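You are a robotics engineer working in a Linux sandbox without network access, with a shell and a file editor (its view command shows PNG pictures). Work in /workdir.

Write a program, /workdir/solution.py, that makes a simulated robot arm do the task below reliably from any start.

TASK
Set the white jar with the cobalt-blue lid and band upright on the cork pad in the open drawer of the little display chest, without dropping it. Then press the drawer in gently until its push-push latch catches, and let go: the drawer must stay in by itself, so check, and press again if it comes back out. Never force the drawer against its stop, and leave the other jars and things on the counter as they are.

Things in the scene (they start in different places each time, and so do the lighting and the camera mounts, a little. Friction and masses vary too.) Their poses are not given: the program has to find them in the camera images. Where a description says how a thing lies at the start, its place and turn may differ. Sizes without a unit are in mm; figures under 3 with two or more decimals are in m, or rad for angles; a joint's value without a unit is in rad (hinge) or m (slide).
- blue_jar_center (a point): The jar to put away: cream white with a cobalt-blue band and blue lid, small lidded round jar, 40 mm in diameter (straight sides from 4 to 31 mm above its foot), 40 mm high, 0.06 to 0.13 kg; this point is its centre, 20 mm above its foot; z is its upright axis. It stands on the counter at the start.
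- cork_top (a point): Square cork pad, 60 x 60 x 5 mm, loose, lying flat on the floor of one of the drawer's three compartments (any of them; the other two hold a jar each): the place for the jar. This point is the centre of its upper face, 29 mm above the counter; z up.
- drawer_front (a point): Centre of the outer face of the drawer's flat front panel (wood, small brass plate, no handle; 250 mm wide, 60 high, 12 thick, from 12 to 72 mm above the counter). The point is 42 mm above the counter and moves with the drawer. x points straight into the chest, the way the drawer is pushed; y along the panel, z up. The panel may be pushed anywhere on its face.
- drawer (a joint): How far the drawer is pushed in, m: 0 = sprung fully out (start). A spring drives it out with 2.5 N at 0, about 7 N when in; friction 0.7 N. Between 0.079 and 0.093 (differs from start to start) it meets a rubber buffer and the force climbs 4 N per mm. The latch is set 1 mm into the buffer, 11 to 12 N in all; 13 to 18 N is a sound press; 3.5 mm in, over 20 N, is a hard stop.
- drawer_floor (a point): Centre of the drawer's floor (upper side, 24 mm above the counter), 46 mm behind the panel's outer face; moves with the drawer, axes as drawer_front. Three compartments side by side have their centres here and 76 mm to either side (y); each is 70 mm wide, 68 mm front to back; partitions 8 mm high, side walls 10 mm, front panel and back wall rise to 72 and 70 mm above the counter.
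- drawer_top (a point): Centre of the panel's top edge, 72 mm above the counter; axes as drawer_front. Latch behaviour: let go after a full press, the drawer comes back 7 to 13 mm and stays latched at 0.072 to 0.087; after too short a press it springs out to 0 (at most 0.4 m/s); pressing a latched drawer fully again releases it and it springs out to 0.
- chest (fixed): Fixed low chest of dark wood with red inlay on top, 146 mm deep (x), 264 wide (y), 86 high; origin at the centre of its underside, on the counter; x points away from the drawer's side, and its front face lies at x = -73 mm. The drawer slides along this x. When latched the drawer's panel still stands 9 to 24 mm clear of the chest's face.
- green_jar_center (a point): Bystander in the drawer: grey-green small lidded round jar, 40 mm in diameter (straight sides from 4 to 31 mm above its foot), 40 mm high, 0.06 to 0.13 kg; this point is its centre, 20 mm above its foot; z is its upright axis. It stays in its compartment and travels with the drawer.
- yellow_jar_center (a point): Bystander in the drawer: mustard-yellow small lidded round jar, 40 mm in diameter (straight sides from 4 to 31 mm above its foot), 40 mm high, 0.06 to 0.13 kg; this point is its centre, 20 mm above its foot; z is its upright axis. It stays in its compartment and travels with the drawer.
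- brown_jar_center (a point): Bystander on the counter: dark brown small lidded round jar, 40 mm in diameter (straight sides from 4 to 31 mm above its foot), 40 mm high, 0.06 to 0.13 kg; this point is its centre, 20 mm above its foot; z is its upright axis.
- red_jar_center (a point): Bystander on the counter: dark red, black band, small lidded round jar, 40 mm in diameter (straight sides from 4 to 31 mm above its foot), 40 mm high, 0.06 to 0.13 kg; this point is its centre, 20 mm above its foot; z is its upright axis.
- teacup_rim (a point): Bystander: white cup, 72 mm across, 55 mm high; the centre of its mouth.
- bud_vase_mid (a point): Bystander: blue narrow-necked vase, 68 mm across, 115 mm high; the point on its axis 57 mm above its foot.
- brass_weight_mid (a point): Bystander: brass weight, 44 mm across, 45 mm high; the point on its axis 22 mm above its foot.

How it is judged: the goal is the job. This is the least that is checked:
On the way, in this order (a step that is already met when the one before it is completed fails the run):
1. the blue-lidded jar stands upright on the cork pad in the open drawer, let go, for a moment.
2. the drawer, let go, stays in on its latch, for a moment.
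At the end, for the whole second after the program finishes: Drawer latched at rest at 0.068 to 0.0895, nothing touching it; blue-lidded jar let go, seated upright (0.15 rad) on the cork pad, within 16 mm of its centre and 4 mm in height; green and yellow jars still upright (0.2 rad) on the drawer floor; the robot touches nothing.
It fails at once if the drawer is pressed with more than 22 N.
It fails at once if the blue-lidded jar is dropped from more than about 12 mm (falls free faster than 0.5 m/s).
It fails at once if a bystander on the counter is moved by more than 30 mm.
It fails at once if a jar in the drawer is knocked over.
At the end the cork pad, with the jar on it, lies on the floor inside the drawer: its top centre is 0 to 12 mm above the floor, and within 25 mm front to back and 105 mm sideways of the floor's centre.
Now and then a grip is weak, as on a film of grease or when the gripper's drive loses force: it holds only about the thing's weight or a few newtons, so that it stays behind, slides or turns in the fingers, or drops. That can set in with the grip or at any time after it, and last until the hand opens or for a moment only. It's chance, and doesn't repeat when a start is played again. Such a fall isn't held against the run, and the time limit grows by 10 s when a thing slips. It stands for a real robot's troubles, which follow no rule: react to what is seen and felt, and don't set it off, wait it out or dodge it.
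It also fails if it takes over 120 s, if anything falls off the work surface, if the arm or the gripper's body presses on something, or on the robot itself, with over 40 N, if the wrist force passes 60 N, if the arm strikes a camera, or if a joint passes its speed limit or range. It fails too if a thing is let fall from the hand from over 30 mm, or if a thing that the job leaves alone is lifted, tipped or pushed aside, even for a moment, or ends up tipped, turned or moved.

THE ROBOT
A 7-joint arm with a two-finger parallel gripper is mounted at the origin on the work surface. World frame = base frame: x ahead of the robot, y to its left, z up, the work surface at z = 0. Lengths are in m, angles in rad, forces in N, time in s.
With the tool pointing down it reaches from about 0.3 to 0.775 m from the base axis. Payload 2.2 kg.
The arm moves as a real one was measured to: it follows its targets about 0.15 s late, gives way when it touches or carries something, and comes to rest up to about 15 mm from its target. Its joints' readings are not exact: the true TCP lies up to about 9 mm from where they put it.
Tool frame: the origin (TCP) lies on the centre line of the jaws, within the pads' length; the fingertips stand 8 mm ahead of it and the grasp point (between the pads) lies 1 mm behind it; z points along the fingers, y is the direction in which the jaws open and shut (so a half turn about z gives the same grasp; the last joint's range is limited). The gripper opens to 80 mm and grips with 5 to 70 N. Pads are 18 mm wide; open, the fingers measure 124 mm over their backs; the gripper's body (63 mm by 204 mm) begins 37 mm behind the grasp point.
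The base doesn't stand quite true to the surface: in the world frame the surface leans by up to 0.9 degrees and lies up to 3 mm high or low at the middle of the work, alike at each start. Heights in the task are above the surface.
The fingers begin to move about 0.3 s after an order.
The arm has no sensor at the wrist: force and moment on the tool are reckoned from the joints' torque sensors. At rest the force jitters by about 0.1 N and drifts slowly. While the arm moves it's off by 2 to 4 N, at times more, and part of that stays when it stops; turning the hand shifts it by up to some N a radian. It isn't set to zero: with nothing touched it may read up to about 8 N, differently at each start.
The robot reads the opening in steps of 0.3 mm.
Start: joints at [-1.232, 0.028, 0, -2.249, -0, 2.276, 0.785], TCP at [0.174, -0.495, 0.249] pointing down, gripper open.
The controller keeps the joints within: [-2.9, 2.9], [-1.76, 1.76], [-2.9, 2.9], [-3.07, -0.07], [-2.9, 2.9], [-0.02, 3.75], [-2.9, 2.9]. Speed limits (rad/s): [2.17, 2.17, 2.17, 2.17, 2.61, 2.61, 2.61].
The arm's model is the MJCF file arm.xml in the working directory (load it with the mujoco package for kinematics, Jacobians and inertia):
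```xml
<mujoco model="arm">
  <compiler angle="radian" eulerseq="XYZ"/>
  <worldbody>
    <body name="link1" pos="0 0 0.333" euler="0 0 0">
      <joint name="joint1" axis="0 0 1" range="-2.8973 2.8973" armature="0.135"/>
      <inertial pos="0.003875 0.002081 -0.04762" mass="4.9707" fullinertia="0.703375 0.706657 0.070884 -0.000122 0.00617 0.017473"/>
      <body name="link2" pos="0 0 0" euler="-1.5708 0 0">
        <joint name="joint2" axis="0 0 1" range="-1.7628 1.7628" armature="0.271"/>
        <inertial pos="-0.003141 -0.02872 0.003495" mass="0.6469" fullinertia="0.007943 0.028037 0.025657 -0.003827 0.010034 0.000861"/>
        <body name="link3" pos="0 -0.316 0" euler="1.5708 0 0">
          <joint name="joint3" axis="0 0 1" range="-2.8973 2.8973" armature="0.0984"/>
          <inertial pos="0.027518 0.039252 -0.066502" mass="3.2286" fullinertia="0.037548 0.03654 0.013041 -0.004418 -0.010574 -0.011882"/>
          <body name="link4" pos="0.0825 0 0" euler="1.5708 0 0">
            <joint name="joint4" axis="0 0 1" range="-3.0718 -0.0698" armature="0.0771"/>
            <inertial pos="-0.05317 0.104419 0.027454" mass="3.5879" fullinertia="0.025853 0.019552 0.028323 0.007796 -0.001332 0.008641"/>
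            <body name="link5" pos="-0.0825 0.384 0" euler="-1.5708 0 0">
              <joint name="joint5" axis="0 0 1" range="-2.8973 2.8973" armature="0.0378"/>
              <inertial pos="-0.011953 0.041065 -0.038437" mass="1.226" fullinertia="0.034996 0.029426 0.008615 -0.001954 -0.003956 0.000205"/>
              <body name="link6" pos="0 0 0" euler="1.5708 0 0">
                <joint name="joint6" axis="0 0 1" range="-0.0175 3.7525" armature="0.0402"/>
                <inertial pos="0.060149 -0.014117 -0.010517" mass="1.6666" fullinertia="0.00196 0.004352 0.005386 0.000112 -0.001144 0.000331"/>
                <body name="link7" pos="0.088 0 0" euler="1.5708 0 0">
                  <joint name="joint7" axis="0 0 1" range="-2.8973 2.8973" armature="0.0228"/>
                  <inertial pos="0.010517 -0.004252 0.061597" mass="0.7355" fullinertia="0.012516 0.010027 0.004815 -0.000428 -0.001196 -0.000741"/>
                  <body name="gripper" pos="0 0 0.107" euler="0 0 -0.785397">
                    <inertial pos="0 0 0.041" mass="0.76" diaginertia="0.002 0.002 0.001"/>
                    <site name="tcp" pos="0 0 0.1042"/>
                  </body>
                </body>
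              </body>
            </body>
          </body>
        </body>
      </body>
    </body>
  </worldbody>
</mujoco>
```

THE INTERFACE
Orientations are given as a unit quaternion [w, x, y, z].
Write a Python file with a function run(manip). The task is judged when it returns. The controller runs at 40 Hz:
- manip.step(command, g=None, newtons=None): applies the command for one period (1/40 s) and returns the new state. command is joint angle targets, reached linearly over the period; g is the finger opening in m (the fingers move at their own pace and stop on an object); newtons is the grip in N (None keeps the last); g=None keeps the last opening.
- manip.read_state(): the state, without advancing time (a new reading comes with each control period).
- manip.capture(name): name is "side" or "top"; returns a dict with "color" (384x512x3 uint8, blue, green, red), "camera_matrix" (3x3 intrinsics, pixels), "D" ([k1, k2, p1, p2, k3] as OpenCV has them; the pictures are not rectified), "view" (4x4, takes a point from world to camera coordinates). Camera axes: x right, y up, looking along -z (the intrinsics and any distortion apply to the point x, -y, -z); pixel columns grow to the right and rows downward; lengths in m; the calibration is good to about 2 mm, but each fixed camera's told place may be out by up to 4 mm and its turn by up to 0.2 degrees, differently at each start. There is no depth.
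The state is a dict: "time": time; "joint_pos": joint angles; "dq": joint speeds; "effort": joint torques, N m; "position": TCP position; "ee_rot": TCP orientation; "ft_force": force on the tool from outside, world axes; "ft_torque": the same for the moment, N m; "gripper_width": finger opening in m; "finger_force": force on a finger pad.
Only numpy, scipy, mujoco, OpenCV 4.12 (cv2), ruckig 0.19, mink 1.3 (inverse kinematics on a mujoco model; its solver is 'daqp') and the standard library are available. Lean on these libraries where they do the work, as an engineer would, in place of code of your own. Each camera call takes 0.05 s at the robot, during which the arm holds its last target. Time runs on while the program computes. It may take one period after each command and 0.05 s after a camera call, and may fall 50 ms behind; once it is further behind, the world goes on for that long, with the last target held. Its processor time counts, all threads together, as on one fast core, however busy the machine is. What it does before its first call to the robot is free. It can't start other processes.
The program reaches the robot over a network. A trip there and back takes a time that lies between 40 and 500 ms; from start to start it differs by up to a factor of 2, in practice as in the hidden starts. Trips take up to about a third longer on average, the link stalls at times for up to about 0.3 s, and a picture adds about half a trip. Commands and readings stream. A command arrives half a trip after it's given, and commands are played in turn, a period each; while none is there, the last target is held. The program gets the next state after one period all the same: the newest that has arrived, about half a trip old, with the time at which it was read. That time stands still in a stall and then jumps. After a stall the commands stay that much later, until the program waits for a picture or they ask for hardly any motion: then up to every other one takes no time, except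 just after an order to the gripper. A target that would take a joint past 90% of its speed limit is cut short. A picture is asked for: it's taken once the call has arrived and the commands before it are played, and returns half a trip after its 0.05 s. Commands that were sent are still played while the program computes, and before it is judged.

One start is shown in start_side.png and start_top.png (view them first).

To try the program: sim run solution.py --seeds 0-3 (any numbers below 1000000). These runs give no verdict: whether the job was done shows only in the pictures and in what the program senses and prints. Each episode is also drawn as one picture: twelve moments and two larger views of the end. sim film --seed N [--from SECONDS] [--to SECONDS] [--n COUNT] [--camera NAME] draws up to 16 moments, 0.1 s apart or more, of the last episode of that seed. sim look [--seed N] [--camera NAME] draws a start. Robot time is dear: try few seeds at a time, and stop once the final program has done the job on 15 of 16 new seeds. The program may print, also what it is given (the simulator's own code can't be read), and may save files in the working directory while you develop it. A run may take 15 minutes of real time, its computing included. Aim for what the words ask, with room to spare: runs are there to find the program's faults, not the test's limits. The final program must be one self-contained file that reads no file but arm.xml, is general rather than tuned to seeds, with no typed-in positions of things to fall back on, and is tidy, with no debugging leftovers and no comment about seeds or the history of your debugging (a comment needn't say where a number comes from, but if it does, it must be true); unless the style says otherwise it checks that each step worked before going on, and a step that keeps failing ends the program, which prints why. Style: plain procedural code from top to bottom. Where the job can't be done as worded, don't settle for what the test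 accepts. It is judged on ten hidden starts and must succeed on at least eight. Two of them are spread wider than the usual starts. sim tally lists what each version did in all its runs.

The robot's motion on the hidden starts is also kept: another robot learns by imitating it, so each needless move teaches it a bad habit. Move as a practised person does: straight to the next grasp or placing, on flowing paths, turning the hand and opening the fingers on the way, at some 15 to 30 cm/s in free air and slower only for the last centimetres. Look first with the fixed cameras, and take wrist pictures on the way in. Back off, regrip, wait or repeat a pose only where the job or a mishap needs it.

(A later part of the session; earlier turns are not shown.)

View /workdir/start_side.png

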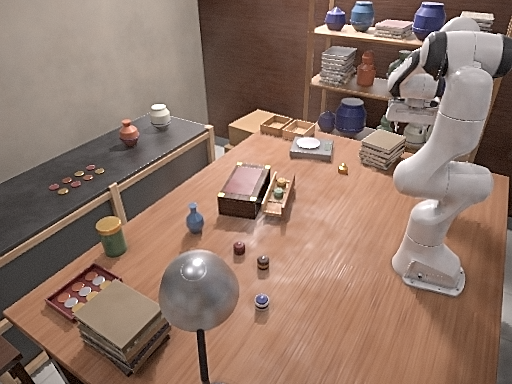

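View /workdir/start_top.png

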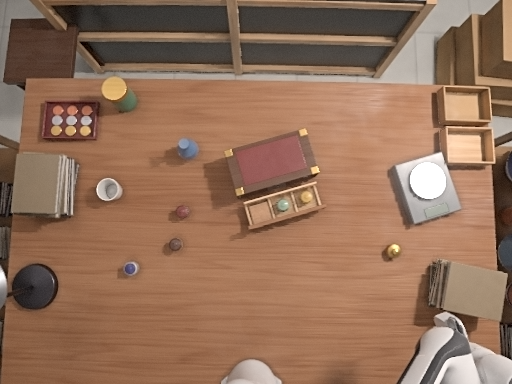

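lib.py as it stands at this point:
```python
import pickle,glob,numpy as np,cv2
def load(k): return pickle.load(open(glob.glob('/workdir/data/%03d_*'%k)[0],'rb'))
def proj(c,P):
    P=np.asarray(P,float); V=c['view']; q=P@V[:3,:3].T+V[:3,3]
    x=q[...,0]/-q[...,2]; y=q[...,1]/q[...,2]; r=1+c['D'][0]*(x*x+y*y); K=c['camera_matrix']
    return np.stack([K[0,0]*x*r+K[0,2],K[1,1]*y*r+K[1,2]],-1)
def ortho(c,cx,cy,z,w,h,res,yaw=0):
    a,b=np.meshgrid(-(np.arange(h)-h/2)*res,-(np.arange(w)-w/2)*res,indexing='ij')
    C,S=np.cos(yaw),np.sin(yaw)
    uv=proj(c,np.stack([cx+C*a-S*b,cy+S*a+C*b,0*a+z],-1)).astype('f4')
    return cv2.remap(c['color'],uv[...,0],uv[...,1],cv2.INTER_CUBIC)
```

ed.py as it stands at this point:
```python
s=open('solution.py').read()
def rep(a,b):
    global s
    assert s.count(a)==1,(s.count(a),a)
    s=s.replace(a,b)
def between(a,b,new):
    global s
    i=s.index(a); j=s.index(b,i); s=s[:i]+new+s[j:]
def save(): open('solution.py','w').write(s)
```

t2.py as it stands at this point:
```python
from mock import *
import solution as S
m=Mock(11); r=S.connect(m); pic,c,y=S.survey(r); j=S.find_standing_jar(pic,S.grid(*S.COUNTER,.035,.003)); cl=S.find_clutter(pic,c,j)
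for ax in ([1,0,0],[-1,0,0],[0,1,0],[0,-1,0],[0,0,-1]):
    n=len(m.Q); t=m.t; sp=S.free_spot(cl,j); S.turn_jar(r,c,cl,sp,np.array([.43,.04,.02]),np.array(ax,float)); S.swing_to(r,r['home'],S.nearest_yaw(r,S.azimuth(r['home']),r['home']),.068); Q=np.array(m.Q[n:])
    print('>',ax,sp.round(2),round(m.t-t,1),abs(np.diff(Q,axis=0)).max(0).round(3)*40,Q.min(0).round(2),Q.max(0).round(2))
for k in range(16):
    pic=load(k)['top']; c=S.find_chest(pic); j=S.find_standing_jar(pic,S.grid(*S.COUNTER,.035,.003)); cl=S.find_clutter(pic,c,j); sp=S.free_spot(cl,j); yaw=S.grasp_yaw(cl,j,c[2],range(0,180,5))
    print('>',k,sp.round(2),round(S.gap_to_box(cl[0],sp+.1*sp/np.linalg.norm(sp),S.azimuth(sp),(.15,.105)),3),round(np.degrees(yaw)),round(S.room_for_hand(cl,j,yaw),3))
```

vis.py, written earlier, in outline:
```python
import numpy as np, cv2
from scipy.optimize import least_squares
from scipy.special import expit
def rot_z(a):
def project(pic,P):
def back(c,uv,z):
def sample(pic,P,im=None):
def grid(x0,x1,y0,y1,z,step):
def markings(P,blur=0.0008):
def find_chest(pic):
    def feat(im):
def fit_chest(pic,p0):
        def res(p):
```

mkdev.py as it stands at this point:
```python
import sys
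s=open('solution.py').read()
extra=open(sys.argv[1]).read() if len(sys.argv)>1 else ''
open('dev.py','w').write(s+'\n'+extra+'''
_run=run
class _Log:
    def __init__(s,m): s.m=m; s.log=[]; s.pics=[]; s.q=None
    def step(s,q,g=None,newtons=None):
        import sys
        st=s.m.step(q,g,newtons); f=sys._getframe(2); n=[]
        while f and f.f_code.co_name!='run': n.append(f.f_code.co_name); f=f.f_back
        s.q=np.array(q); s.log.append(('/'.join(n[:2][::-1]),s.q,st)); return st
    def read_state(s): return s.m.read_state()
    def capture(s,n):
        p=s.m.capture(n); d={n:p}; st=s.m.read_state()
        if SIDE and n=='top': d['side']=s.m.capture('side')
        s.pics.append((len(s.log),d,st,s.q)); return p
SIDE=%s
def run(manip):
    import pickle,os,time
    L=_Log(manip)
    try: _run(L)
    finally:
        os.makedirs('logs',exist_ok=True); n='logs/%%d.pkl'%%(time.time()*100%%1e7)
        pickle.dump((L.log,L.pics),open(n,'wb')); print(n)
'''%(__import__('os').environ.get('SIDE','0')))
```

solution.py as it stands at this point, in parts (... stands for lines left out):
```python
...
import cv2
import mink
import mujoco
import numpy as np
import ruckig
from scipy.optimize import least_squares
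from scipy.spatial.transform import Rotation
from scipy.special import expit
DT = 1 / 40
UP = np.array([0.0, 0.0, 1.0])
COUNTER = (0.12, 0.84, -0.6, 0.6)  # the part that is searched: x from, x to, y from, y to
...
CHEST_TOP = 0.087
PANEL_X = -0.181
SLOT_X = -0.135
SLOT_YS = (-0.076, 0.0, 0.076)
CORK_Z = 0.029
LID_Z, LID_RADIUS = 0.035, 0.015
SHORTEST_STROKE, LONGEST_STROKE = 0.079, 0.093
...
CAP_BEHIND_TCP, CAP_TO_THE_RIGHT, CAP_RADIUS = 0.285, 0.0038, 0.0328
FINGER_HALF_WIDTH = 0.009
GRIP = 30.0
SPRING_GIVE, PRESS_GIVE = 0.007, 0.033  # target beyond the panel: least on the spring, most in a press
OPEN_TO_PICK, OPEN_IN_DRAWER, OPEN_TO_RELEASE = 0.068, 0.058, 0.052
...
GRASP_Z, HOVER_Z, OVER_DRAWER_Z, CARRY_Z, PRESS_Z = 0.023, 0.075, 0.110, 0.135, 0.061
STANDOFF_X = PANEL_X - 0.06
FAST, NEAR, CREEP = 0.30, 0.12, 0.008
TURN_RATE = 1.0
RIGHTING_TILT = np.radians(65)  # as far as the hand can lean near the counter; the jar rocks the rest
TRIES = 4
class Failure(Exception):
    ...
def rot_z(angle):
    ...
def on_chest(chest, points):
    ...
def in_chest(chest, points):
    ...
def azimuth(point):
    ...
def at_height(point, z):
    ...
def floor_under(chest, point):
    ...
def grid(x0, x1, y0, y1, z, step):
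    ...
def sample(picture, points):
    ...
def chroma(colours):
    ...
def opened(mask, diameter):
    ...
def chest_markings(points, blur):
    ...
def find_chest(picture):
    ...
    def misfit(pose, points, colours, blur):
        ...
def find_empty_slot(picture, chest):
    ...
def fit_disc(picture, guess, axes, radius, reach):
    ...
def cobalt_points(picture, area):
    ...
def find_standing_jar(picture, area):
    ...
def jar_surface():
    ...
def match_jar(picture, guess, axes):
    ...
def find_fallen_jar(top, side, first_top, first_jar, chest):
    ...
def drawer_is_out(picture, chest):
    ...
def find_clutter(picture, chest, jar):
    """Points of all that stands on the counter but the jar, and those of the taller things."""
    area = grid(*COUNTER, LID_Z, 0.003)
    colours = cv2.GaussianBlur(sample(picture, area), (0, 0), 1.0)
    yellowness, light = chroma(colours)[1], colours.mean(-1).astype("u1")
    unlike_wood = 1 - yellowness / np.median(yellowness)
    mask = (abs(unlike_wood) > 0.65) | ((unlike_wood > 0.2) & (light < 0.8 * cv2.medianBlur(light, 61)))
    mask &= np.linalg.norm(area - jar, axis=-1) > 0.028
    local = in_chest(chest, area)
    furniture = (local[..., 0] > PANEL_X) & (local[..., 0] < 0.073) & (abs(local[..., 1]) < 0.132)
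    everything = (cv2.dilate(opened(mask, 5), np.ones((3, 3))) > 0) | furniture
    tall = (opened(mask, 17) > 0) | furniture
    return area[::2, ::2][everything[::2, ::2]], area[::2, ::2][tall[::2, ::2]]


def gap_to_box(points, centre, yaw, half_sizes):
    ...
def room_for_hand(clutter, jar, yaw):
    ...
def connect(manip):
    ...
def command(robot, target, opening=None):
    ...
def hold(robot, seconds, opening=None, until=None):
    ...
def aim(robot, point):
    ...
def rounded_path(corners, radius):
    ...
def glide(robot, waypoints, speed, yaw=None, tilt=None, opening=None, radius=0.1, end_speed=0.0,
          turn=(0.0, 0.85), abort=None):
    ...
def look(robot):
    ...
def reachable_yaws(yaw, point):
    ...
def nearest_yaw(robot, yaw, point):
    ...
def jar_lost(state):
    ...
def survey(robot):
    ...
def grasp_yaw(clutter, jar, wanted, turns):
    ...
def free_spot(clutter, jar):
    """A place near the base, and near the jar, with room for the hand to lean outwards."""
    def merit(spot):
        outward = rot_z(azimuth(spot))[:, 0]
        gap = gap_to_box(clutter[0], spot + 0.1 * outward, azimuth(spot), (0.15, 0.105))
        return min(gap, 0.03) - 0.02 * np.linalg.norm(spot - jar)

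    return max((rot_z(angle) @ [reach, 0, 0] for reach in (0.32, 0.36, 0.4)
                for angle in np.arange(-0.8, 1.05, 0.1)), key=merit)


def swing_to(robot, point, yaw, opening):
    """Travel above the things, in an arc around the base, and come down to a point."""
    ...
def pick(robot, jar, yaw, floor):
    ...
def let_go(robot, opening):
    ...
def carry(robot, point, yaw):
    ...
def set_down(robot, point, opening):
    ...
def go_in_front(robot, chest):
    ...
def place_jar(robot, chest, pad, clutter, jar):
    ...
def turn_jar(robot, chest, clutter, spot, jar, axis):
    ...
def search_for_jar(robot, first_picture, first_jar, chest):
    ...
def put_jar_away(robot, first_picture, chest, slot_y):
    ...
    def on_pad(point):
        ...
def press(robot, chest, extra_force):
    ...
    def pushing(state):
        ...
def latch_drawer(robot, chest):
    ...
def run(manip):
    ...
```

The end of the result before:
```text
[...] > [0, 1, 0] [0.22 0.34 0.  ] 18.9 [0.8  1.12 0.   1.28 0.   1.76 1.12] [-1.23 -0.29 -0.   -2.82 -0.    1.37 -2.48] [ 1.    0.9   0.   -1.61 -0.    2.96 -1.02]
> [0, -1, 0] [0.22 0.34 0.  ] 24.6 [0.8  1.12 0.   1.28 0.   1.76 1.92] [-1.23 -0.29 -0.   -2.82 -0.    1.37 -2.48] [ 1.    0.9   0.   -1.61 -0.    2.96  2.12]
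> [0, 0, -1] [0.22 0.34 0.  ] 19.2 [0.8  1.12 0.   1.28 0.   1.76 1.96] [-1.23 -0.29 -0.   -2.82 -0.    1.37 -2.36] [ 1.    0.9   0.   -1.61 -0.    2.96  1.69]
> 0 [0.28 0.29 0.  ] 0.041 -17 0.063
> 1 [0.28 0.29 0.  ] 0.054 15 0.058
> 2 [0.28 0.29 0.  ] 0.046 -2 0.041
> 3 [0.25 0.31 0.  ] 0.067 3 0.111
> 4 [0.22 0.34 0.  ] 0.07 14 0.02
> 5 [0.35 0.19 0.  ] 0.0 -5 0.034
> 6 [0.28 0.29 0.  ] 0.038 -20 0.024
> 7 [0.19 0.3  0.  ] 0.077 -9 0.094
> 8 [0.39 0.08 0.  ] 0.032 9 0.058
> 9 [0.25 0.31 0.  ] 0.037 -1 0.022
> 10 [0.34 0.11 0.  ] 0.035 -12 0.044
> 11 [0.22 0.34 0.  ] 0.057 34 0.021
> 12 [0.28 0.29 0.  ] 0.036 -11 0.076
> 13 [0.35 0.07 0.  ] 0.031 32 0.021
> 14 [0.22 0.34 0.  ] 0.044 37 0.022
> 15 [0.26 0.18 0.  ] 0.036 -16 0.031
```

```bash
cd /workdir; cat > t3.py <<'E'
import solution as S, vis, cv2, numpy as np
from lib import load
T=[]
for k in range(16):
    pic=load(k)['top']; c=S.find_chest(pic); j=S.find_standing_jar(pic,S.grid(*S.COUNTER,.035,.003)); cl=S.find_clutter(pic,c,j); im=pic['color'].copy()
    for P,col in zip(cl,[(0,255,0),(255,0,255)]):
        uv=vis.project(pic,P).round().astype(int); ok=(uv[:,1]<384)&(uv[:,0]>=0)&(uv[:,0]<512); im[uv[ok,1],uv[ok,0]]=col
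    T.append(im)
cv2.imwrite('pics/z.png',np.vstack([np.hstack(T[i:i+4]) for i in range(0,16,4)]))
E
python t3.py
```

View /workdir/pics/z.png

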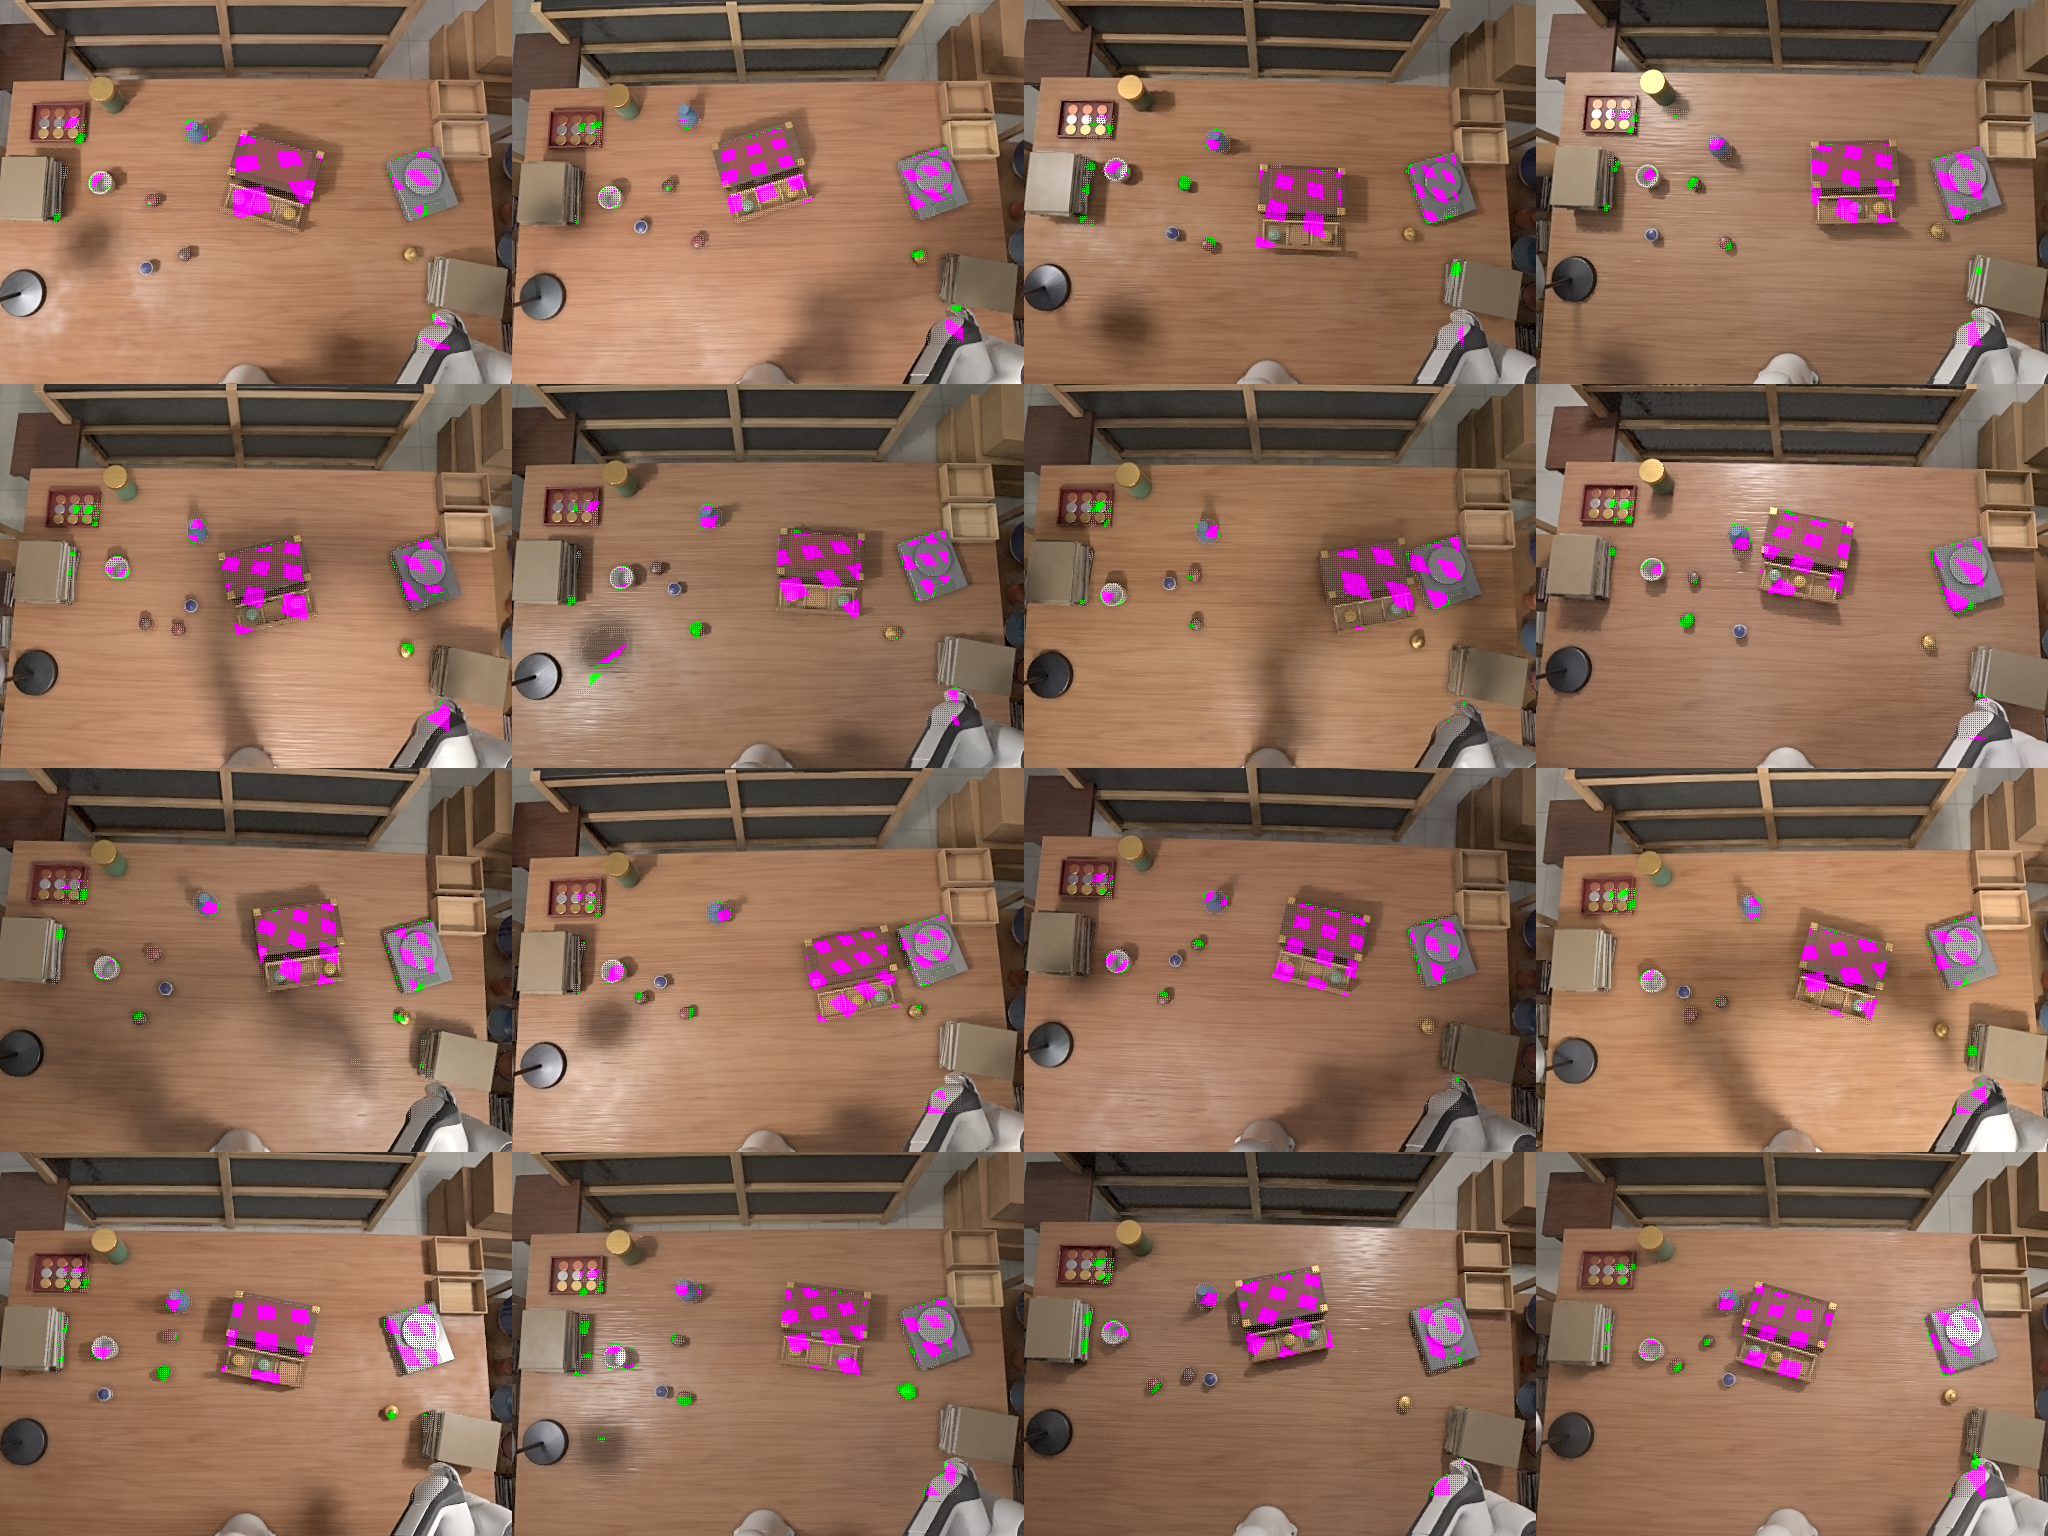

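```bash
cd /workdir; python - <<'E'
from ed import *
between('    yellowness, light = chroma(colours)[1]','    mask &= np.linalg.norm(area - jar','''    yellowness, light = chroma(colours)[1], colours.mean(-1)
    usual = np.median(yellowness)
    yellowness_around = cv2.medianBlur(np.clip(400 * yellowness, 0, 255).astype("u1"), 61) / 400
    light_around = cv2.medianBlur(light.astype("u1"), 61)
    mask = (yellowness < 0.35 * usual) | (yellowness > yellowness_around + 0.4 * usual)
    mask |= (yellowness < yellowness_around - 0.2 * usual) & (light < 0.8 * light_around)
''')
between('        gap = gap_to_box(clutter[0], spot','        return min(gap, 0.03)','''        gap = min(gap_to_box(clutter[0], spot + 0.04 * outward, azimuth(spot), (0.08, 0.105)),
                  gap_to_box(clutter[0], spot + 0.18 * outward, azimuth(spot), (0.07, 0.065)))
''')
rep('for reach in (0.32, 0.36, 0.4)','for reach in (0.3, 0.33, 0.36)')
save()
E
python t3.py; python t2.py | grep '>' | tail -17; python -c "
from lib import *; import vis
c=load(0)['side']; o=np.linalg.inv(c['view'])[:3,3]; p=vis.back(c,[187,288],0)[0]
for s in (.4,.45,.5,.55,.6,.65): q=o+s*(p-o); print(q.round(2),np.linalg.norm(q-o)*39/365, proj(load(0)['top'],q))"
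python mkdev.py drop.py; sim run dev.py --seeds 11-13 | sed 's/np.float64//g'
```

View /workdir/pics/z.png

```text
> [0, 0, -1] [0.21 0.26 0.  ] 18.6 [1.   1.12 0.   1.16 0.   1.64 1.96] [-1.23 -0.53 -0.   -3.01 -0.    1.53 -2.36] [ 0.9   0.76  0.   -1.93 -0.    2.96  1.67]
> 0 [0.25 0.26 0.  ] 0.041 -17 0.063
> 1 [0.25 0.26 0.  ] 0.054 15 0.058
> 2 [0.25 0.26 0.  ] 0.046 -2 0.041
> 3 [0.22 0.28 0.  ] 0.07 3 0.112
> 4 [0.22 0.28 0.  ] 0.021 14 0.02
> 5 [0.25 0.26 0.  ] 0.023 -5 0.034
> 6 [0.25 0.26 0.  ] 0.038 -20 0.024
> 7 [0.3  0.13 0.  ] 0.0 -9 0.094
> 8 [0.34 0.11 0.  ] 0.031 9 0.058
> 9 [0.22 0.28 0.  ] 0.037 4 0.021
> 10 [0.33 0.14 0.  ] 0.01 -12 0.044
> 11 [0.21 0.26 0.  ] 0.006 34 0.021
> 12 [0.25 0.26 0.  ] 0.056 -11 0.076
> 13 [0.22 0.28 0.  ] 0.054 27 0.022
> 14 [0.32 0.1  0.  ] 0.0 32 0.021
> 15 [0.26 0.14 0.  ] 0.0 -16 0.031
[0.21 0.74 0.52] 0.04938795326799298 [-161.5825837   364.58344709]
[0.23 0.72 0.48] 0.055561447426492105 [-127.50432561  344.31921435]
[0.26 0.69 0.44] 0.061734941584991224 [-95.99182289 325.74423867]
[0.29 0.67 0.39] 0.06790843574349036 [-67.02269504 308.78348894]
[0.32 0.64 0.35] 0.07408192990198946 [-40.45808436 293.31447008]
[0.35 0.62 0.3 ] 0.08025542406048859 [-16.11130172 279.19999823]
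seed 11: ran (65.08 s, 3.16 s of it while the program computed)
  peaks (forces smoothed over 0.04 s; joint_speed as a share of its limit): {'wrist_N': 13.7, 'joint_speed': 0.91}
  printed:
    look 5.925 [-1.8 -1.3 -2.7] [-7.5 -1.5  0. ] 0.6166666666666667
    grasp 7.7667 [-1.1  0.8 23.9] 0.039444 30.227494683349505
    staged drop at 45
    look 11.225 [-2.8  1.3 -1.6] [-3.8  2.4  0. ] 0.9166666666666666
    The jar is not on the pad: looking for it.
    fallen 0.8259393572807312 [-0.5   0.87  0.  ] 0.777858555316925 [-0.5   0.87  0.  ] [((90, 120), (0.826), (0.778)), ((90, 130), (0.742), (0.71)), ((90, 110), (0.736), (0.776)), ((90, 300), (0.653), (0.171)), ((90, 310), (0.639), (0.162)), ((90, 100), (0.556), (0.741))]
    fallen 0.82080078125 [-0.5   0.87  0.  ] 0.7802262306213379 [-0.5   0.87  0.  ] [((90, 120), (0.821), (0.78)), ((90, 130), (0.738), (0.706)), ((90, 110), (0.736), (0.777)), ((90, 300), (0.659), (0.176)), ((90, 310), (0.642), (0.172)), ((90, 140), (0.557), (0.622))]
    look 21.8417 [-3.  -1.  -2.2] [-6.6  1.3  0. ] 0.85
    grasp 23.7 [ 0.2  1.6 22.8] 0.039444 29.792563542723656
    look 29.2833 [-1.   0.8 -6.6] [-4.  2.  0.] 0.0
    seat 32.2667 [-1.5 -1.6 -2.3] -0.01799999999999989
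    The jar is not on the pad: looking for it.
    fallen 0.7176575064659119 [0. 0. 1.] 0.5526486039161682 [0. 0. 1.] [((0, 0), (0.718), (0.553)), ((90, 330), (0.406), (0.388)), ((90, 340), (0.395), (0.39)), ((90, 320), (0.394), (0.373)), ((90, 310), (0.379), (0.375)), ((90, 350), (0.363), (0.395))]
    fallen 0.7170013785362244 [0. 0. 1.] 0.5530934929847717 [0. 0. 1.] [((0, 0), (0.717), (0.553)), ((90, 330), (0.406), (0.388)), ((90, 340), (0.396), (0.39)), ((90, 320), (0.395), (0.373)), ((90, 310), (0.38), (0.375)), ((90, 350), (0.364), (0.395))]
    look 45.575 [-2.2 -2.8 -1.5] [-5.7 -0.8  0. ] 0.7666666666666667
    grasp 47.5 [-1.2  1.9 22.1] 0.039444 29.71210478357534
    look 50.875 [-1.2  0.9 -3.7] [-3.9  2.6  0. ] 0.9166666666666666
    seat 53.0167 [-2.2  0.7  0.9] -0.010599999999999936
    look 56.025 [-2.4  1.5 -1.5] [-3.5  1.7  0. ] 0.8833333333333333
    placed [-5.4 -1.4 35. ]
    press 5.9 0.1049 7.303932607550069 42
    look 63.3417 [ 0.7 -0.6 -3.8] [-2.8  2.   0. ] 0.9
    Done: the jar is on the pad and the drawer is latched.
    logs/2044494.pkl
seed 12: ran (81.11 s, 3.85 s of it while the program computed)
  peaks (forces smoothed over 0.04 s; joint_speed as a share of its limit): {'wrist_N': 14.57, 'joint_speed': 0.68}
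  printed:
    look 6.1167 [-1.9 -2.  -2.9] [-0.8 -3.3  0. ] 0.6166666666666667
    grasp 7.9917 [-0.3 -0.5 23.9] 0.039444 29.887387976414175
    staged drop at 55
    look 11.7417 [-2.6  1.2 -2.1] [-1.2  4.6  0. ] 0.95
    The jar is not on the pad: looking for it.
    fallen 0.8900038003921509 [0.34 0.94 0.  ] 0.6931713223457336 [0.17 0.98 0.  ] [((90, 70), (0.89), (0.692)), ((90, 80), (0.859), (0.693)), ((90, 60), (0.714), (0.654)), ((90, 90), (0.662), (0.683)), ((90, 250), (0.576), (0.154)), ((180, 0), (0.573), (0.321))]
    fallen 0.8902112245559692 [0.34 0.94 0.  ] 0.6923100352287292 [0.17 0.98 0.  ] [((90, 70), (0.89), (0.691)), ((90, 80), (0.858), (0.692)), ((90, 60), (0.715), (0.653)), ((90, 90), (0.661), (0.683)), ((90, 250), (0.576), (0.154)), ((180, 0), (0.572), (0.321))]
    look 20.8583 [-2.4 -0.6 -2.9] [-0.9  3.3  0. ] 0.9166666666666666
    grasp 22.725 [-0.2  1.4 23.8] 0.03979 29.86676074211573
    look 26.2083 [-2.3  1.8 -1.8] [1.7 5.  0. ] 0.8833333333333333
    seat 28.7667 [ 0.6  0.4 -5.1] -0.013999999999999924
    The jar is not on the pad: looking for it.
    fallen 0.8906219601631165 [0.34 0.94 0.  ] 0.6223964095115662 [0. 1. 0.] [((90, 70), (0.891), (0.576)), ((90, 80), (0.816), (0.602)), ((90, 60), (0.779), (0.545)), ((90, 90), (0.645), (0.622)), ((90, 50), (0.607), (0.494)), ((162, 180), (0.505), (0.241))]
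    fallen 0.8902344703674316 [0.34 0.94 0.  ] 0.6223964095115662 [0. 1. 0.] [((90, 70), (0.89), (0.576)), ((90, 80), (0.815), (0.602)), ((90, 60), (0.778), (0.545)), ((90, 90), (0.643), (0.622)), ((90, 50), (0.604), (0.494)), ((162, 180), (0.507), (0.241))]
    look 40.45 [-3.6 -0.1 -1.5] [1.5 5.3 0. ] 0.8166666666666667
    grasp 42.375 [ 2.2  2.4 22.3] 0.039098 30.021463930606842
    look 47.075 [ 0.3  0.2 -7. ] [11.1  5.4  0. ] 0.2
    seat 50.3 [-1.4  1.9 -3.7] -0.01939999999999989
    The jar is not on the pad: looking for it.
    fallen 0.7023634910583496 [0. 0. 1.] 0.6634708046913147 [-0.17  0.98  0.  ] [((0, 0), (0.702), (0.431)), ((90, 120), (0.416), (0.619)), ((90, 110), (0.395), (0.65)), ((90, 130), (0.388), (0.578)), ((90, 140), (0.377), (0.503)), ((90, 30), (0.377), (0.242))]
    fallen 0.70065838098526 [0. 0. 1.] 0.6634708046913147 [-0.17  0.98  0.  ] [((0, 0), (0.701), (0.431)), ((90, 120), (0.415), (0.619)), ((90, 110), (0.396), (0.65)), ((90, 130), (0.386), (0.578)), ((90, 140), (0.375), (0.503)), ((90, 30), (0.373), (0.242))]
    look 61.5417 [-2.8 -0.1 -1.4] [1.9 5.2 0. ] 0.8833333333333333
    grasp 63.4083 [ 1.9  2.4 22.5] 0.039098 30.026569919145913
    look 66.1917 [-0.4  0.2 -4.6] [-0.8  4.6  0. ] 0.9166666666666666
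    seat 68.5833 [-3.3  1.8  1.4] -0.012599999999999924
    look 71.9 [-2.6  0.5 -1.7] [-2.2  4.1  0. ] 0.8666666666666667
    placed [-2.8  1.5 35. ]
    press 5.8 0.1049 6.705299146103683 38
    look 79.5417 [ 0.8 -2.3 -4. ] [-0.2  3.9  0. ] 0.95
    Done: the jar is on the pad and the drawer is latched.
    logs/2047203.pkl
seed 13: ran (68.48 s, 3.93 s of it while the program computed)
  peaks (forces smoothed over 0.04 s; joint_speed as a share of its limit): {'wrist_N': 14.82, 'joint_speed': 0.82}
  printed:
    look 5.7333 [-1.7 -1.5 -2.8] [-0.1  2.2  0. ] 0.7833333333333333
    grasp 7.8167 [-1.1  0.7 24. ] 0.039444 30.024656461318955
    staged drop at 55
    look 11.625 [-0.6  0.7 -2.7] [1.6 4.3 0. ] 0.9166666666666666
    The jar is not on the pad: looking for it.
    fallen 0.8483055233955383 [0. 1. 0.] 0.8668261170387268 [-0.17  0.98  0.  ] [((90, 90), (0.848), (0.827)), ((90, 100), (0.821), (0.867)), ((90, 270), (0.731), (0.253)), ((90, 80), (0.71), (0.733)), ((90, 280), (0.696), (0.29)), ((90, 110), (0.657), (0.834))]
    fallen 0.848183274269104 [0. 1. 0.] 0.8668261170387268 [-0.17  0.98  0.  ] [((90, 90), (0.848), (0.827)), ((90, 100), (0.822), (0.867)), ((90, 270), (0.732), (0.253)), ((90, 80), (0.708), (0.733)), ((90, 280), (0.697), (0.29)), ((90, 110), (0.659), (0.834))]
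    look 23.6083 [-2.5 -0.1 -2.7] [-0.6  3.6  0. ] 0.9666666666666667
    grasp 25.625 [-0.3  1.3 23.7] 0.039098 29.998406767845154
    look 31.05 [-0.1  0.2 -6.8] [8.8 3.3 0. ] 0.18333333333333332
    seat 34.15 [-2.8  1.5 -4.5] -0.018799999999999893
    The jar is not on the pad: looking for it.
    fallen 0.6894423365592957 [0. 0. 1.] 0.8130413293838501 [0. 0. 1.] [((0, 0), (0.689), (0.813)), ((90, 340), (0.396), (0.218)), ((90, 350), (0.384), (0.195)), ((90, 0), (0.374), (0.181)), ((90, 260), (0.374), (0.292)), ((90, 270), (0.371), (0.306))]
    fallen 0.6896874904632568 [0. 0. 1.] 0.8114011883735657 [0. 0. 1.] [((0, 0), (0.69), (0.811)), ((90, 340), (0.397), (0.219)), ((90, 350), (0.385), (0.195)), ((90, 260), (0.376), (0.291)), ((90, 330), (0.374), (0.236)), ((90, 0), (0.37), (0.182))]
    look 47.9833 [-2.4 -0.3 -2.8] [-0.1  3.5  0. ] 0.8833333333333333
    grasp 49.975 [-0.3  1.4 23.9] 0.039444 29.993329391581938
    look 53.0667 [ 0.2 -0.3 -4.9] [1.5 4.5 0. ] 0.9
    seat 55.5333 [-4.4  2.2  0. ] -0.01319999999999992
    look 59.05 [-2.6  1.  -1.5] [1.8 4.2 0. ] 0.85
    placed [-5.7  2.5 35. ]
    press 5.9 0.1027 6.3432815549873 29
    look 66.4 [ 2.   0.9 -4.1] [2.7 4.1 0. ] 0.9166666666666666
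    Done: the jar is on the pad and the drawer is latched.
    logs/2043938.pkl
seed 11 drawn, picture: /workdir/pics/film_37_11.png
seed 12 drawn, picture: /workdir/pics/film_37_12.png
seed 13 drawn, picture: /workdir/pics/film_37_13.png
3 run
```

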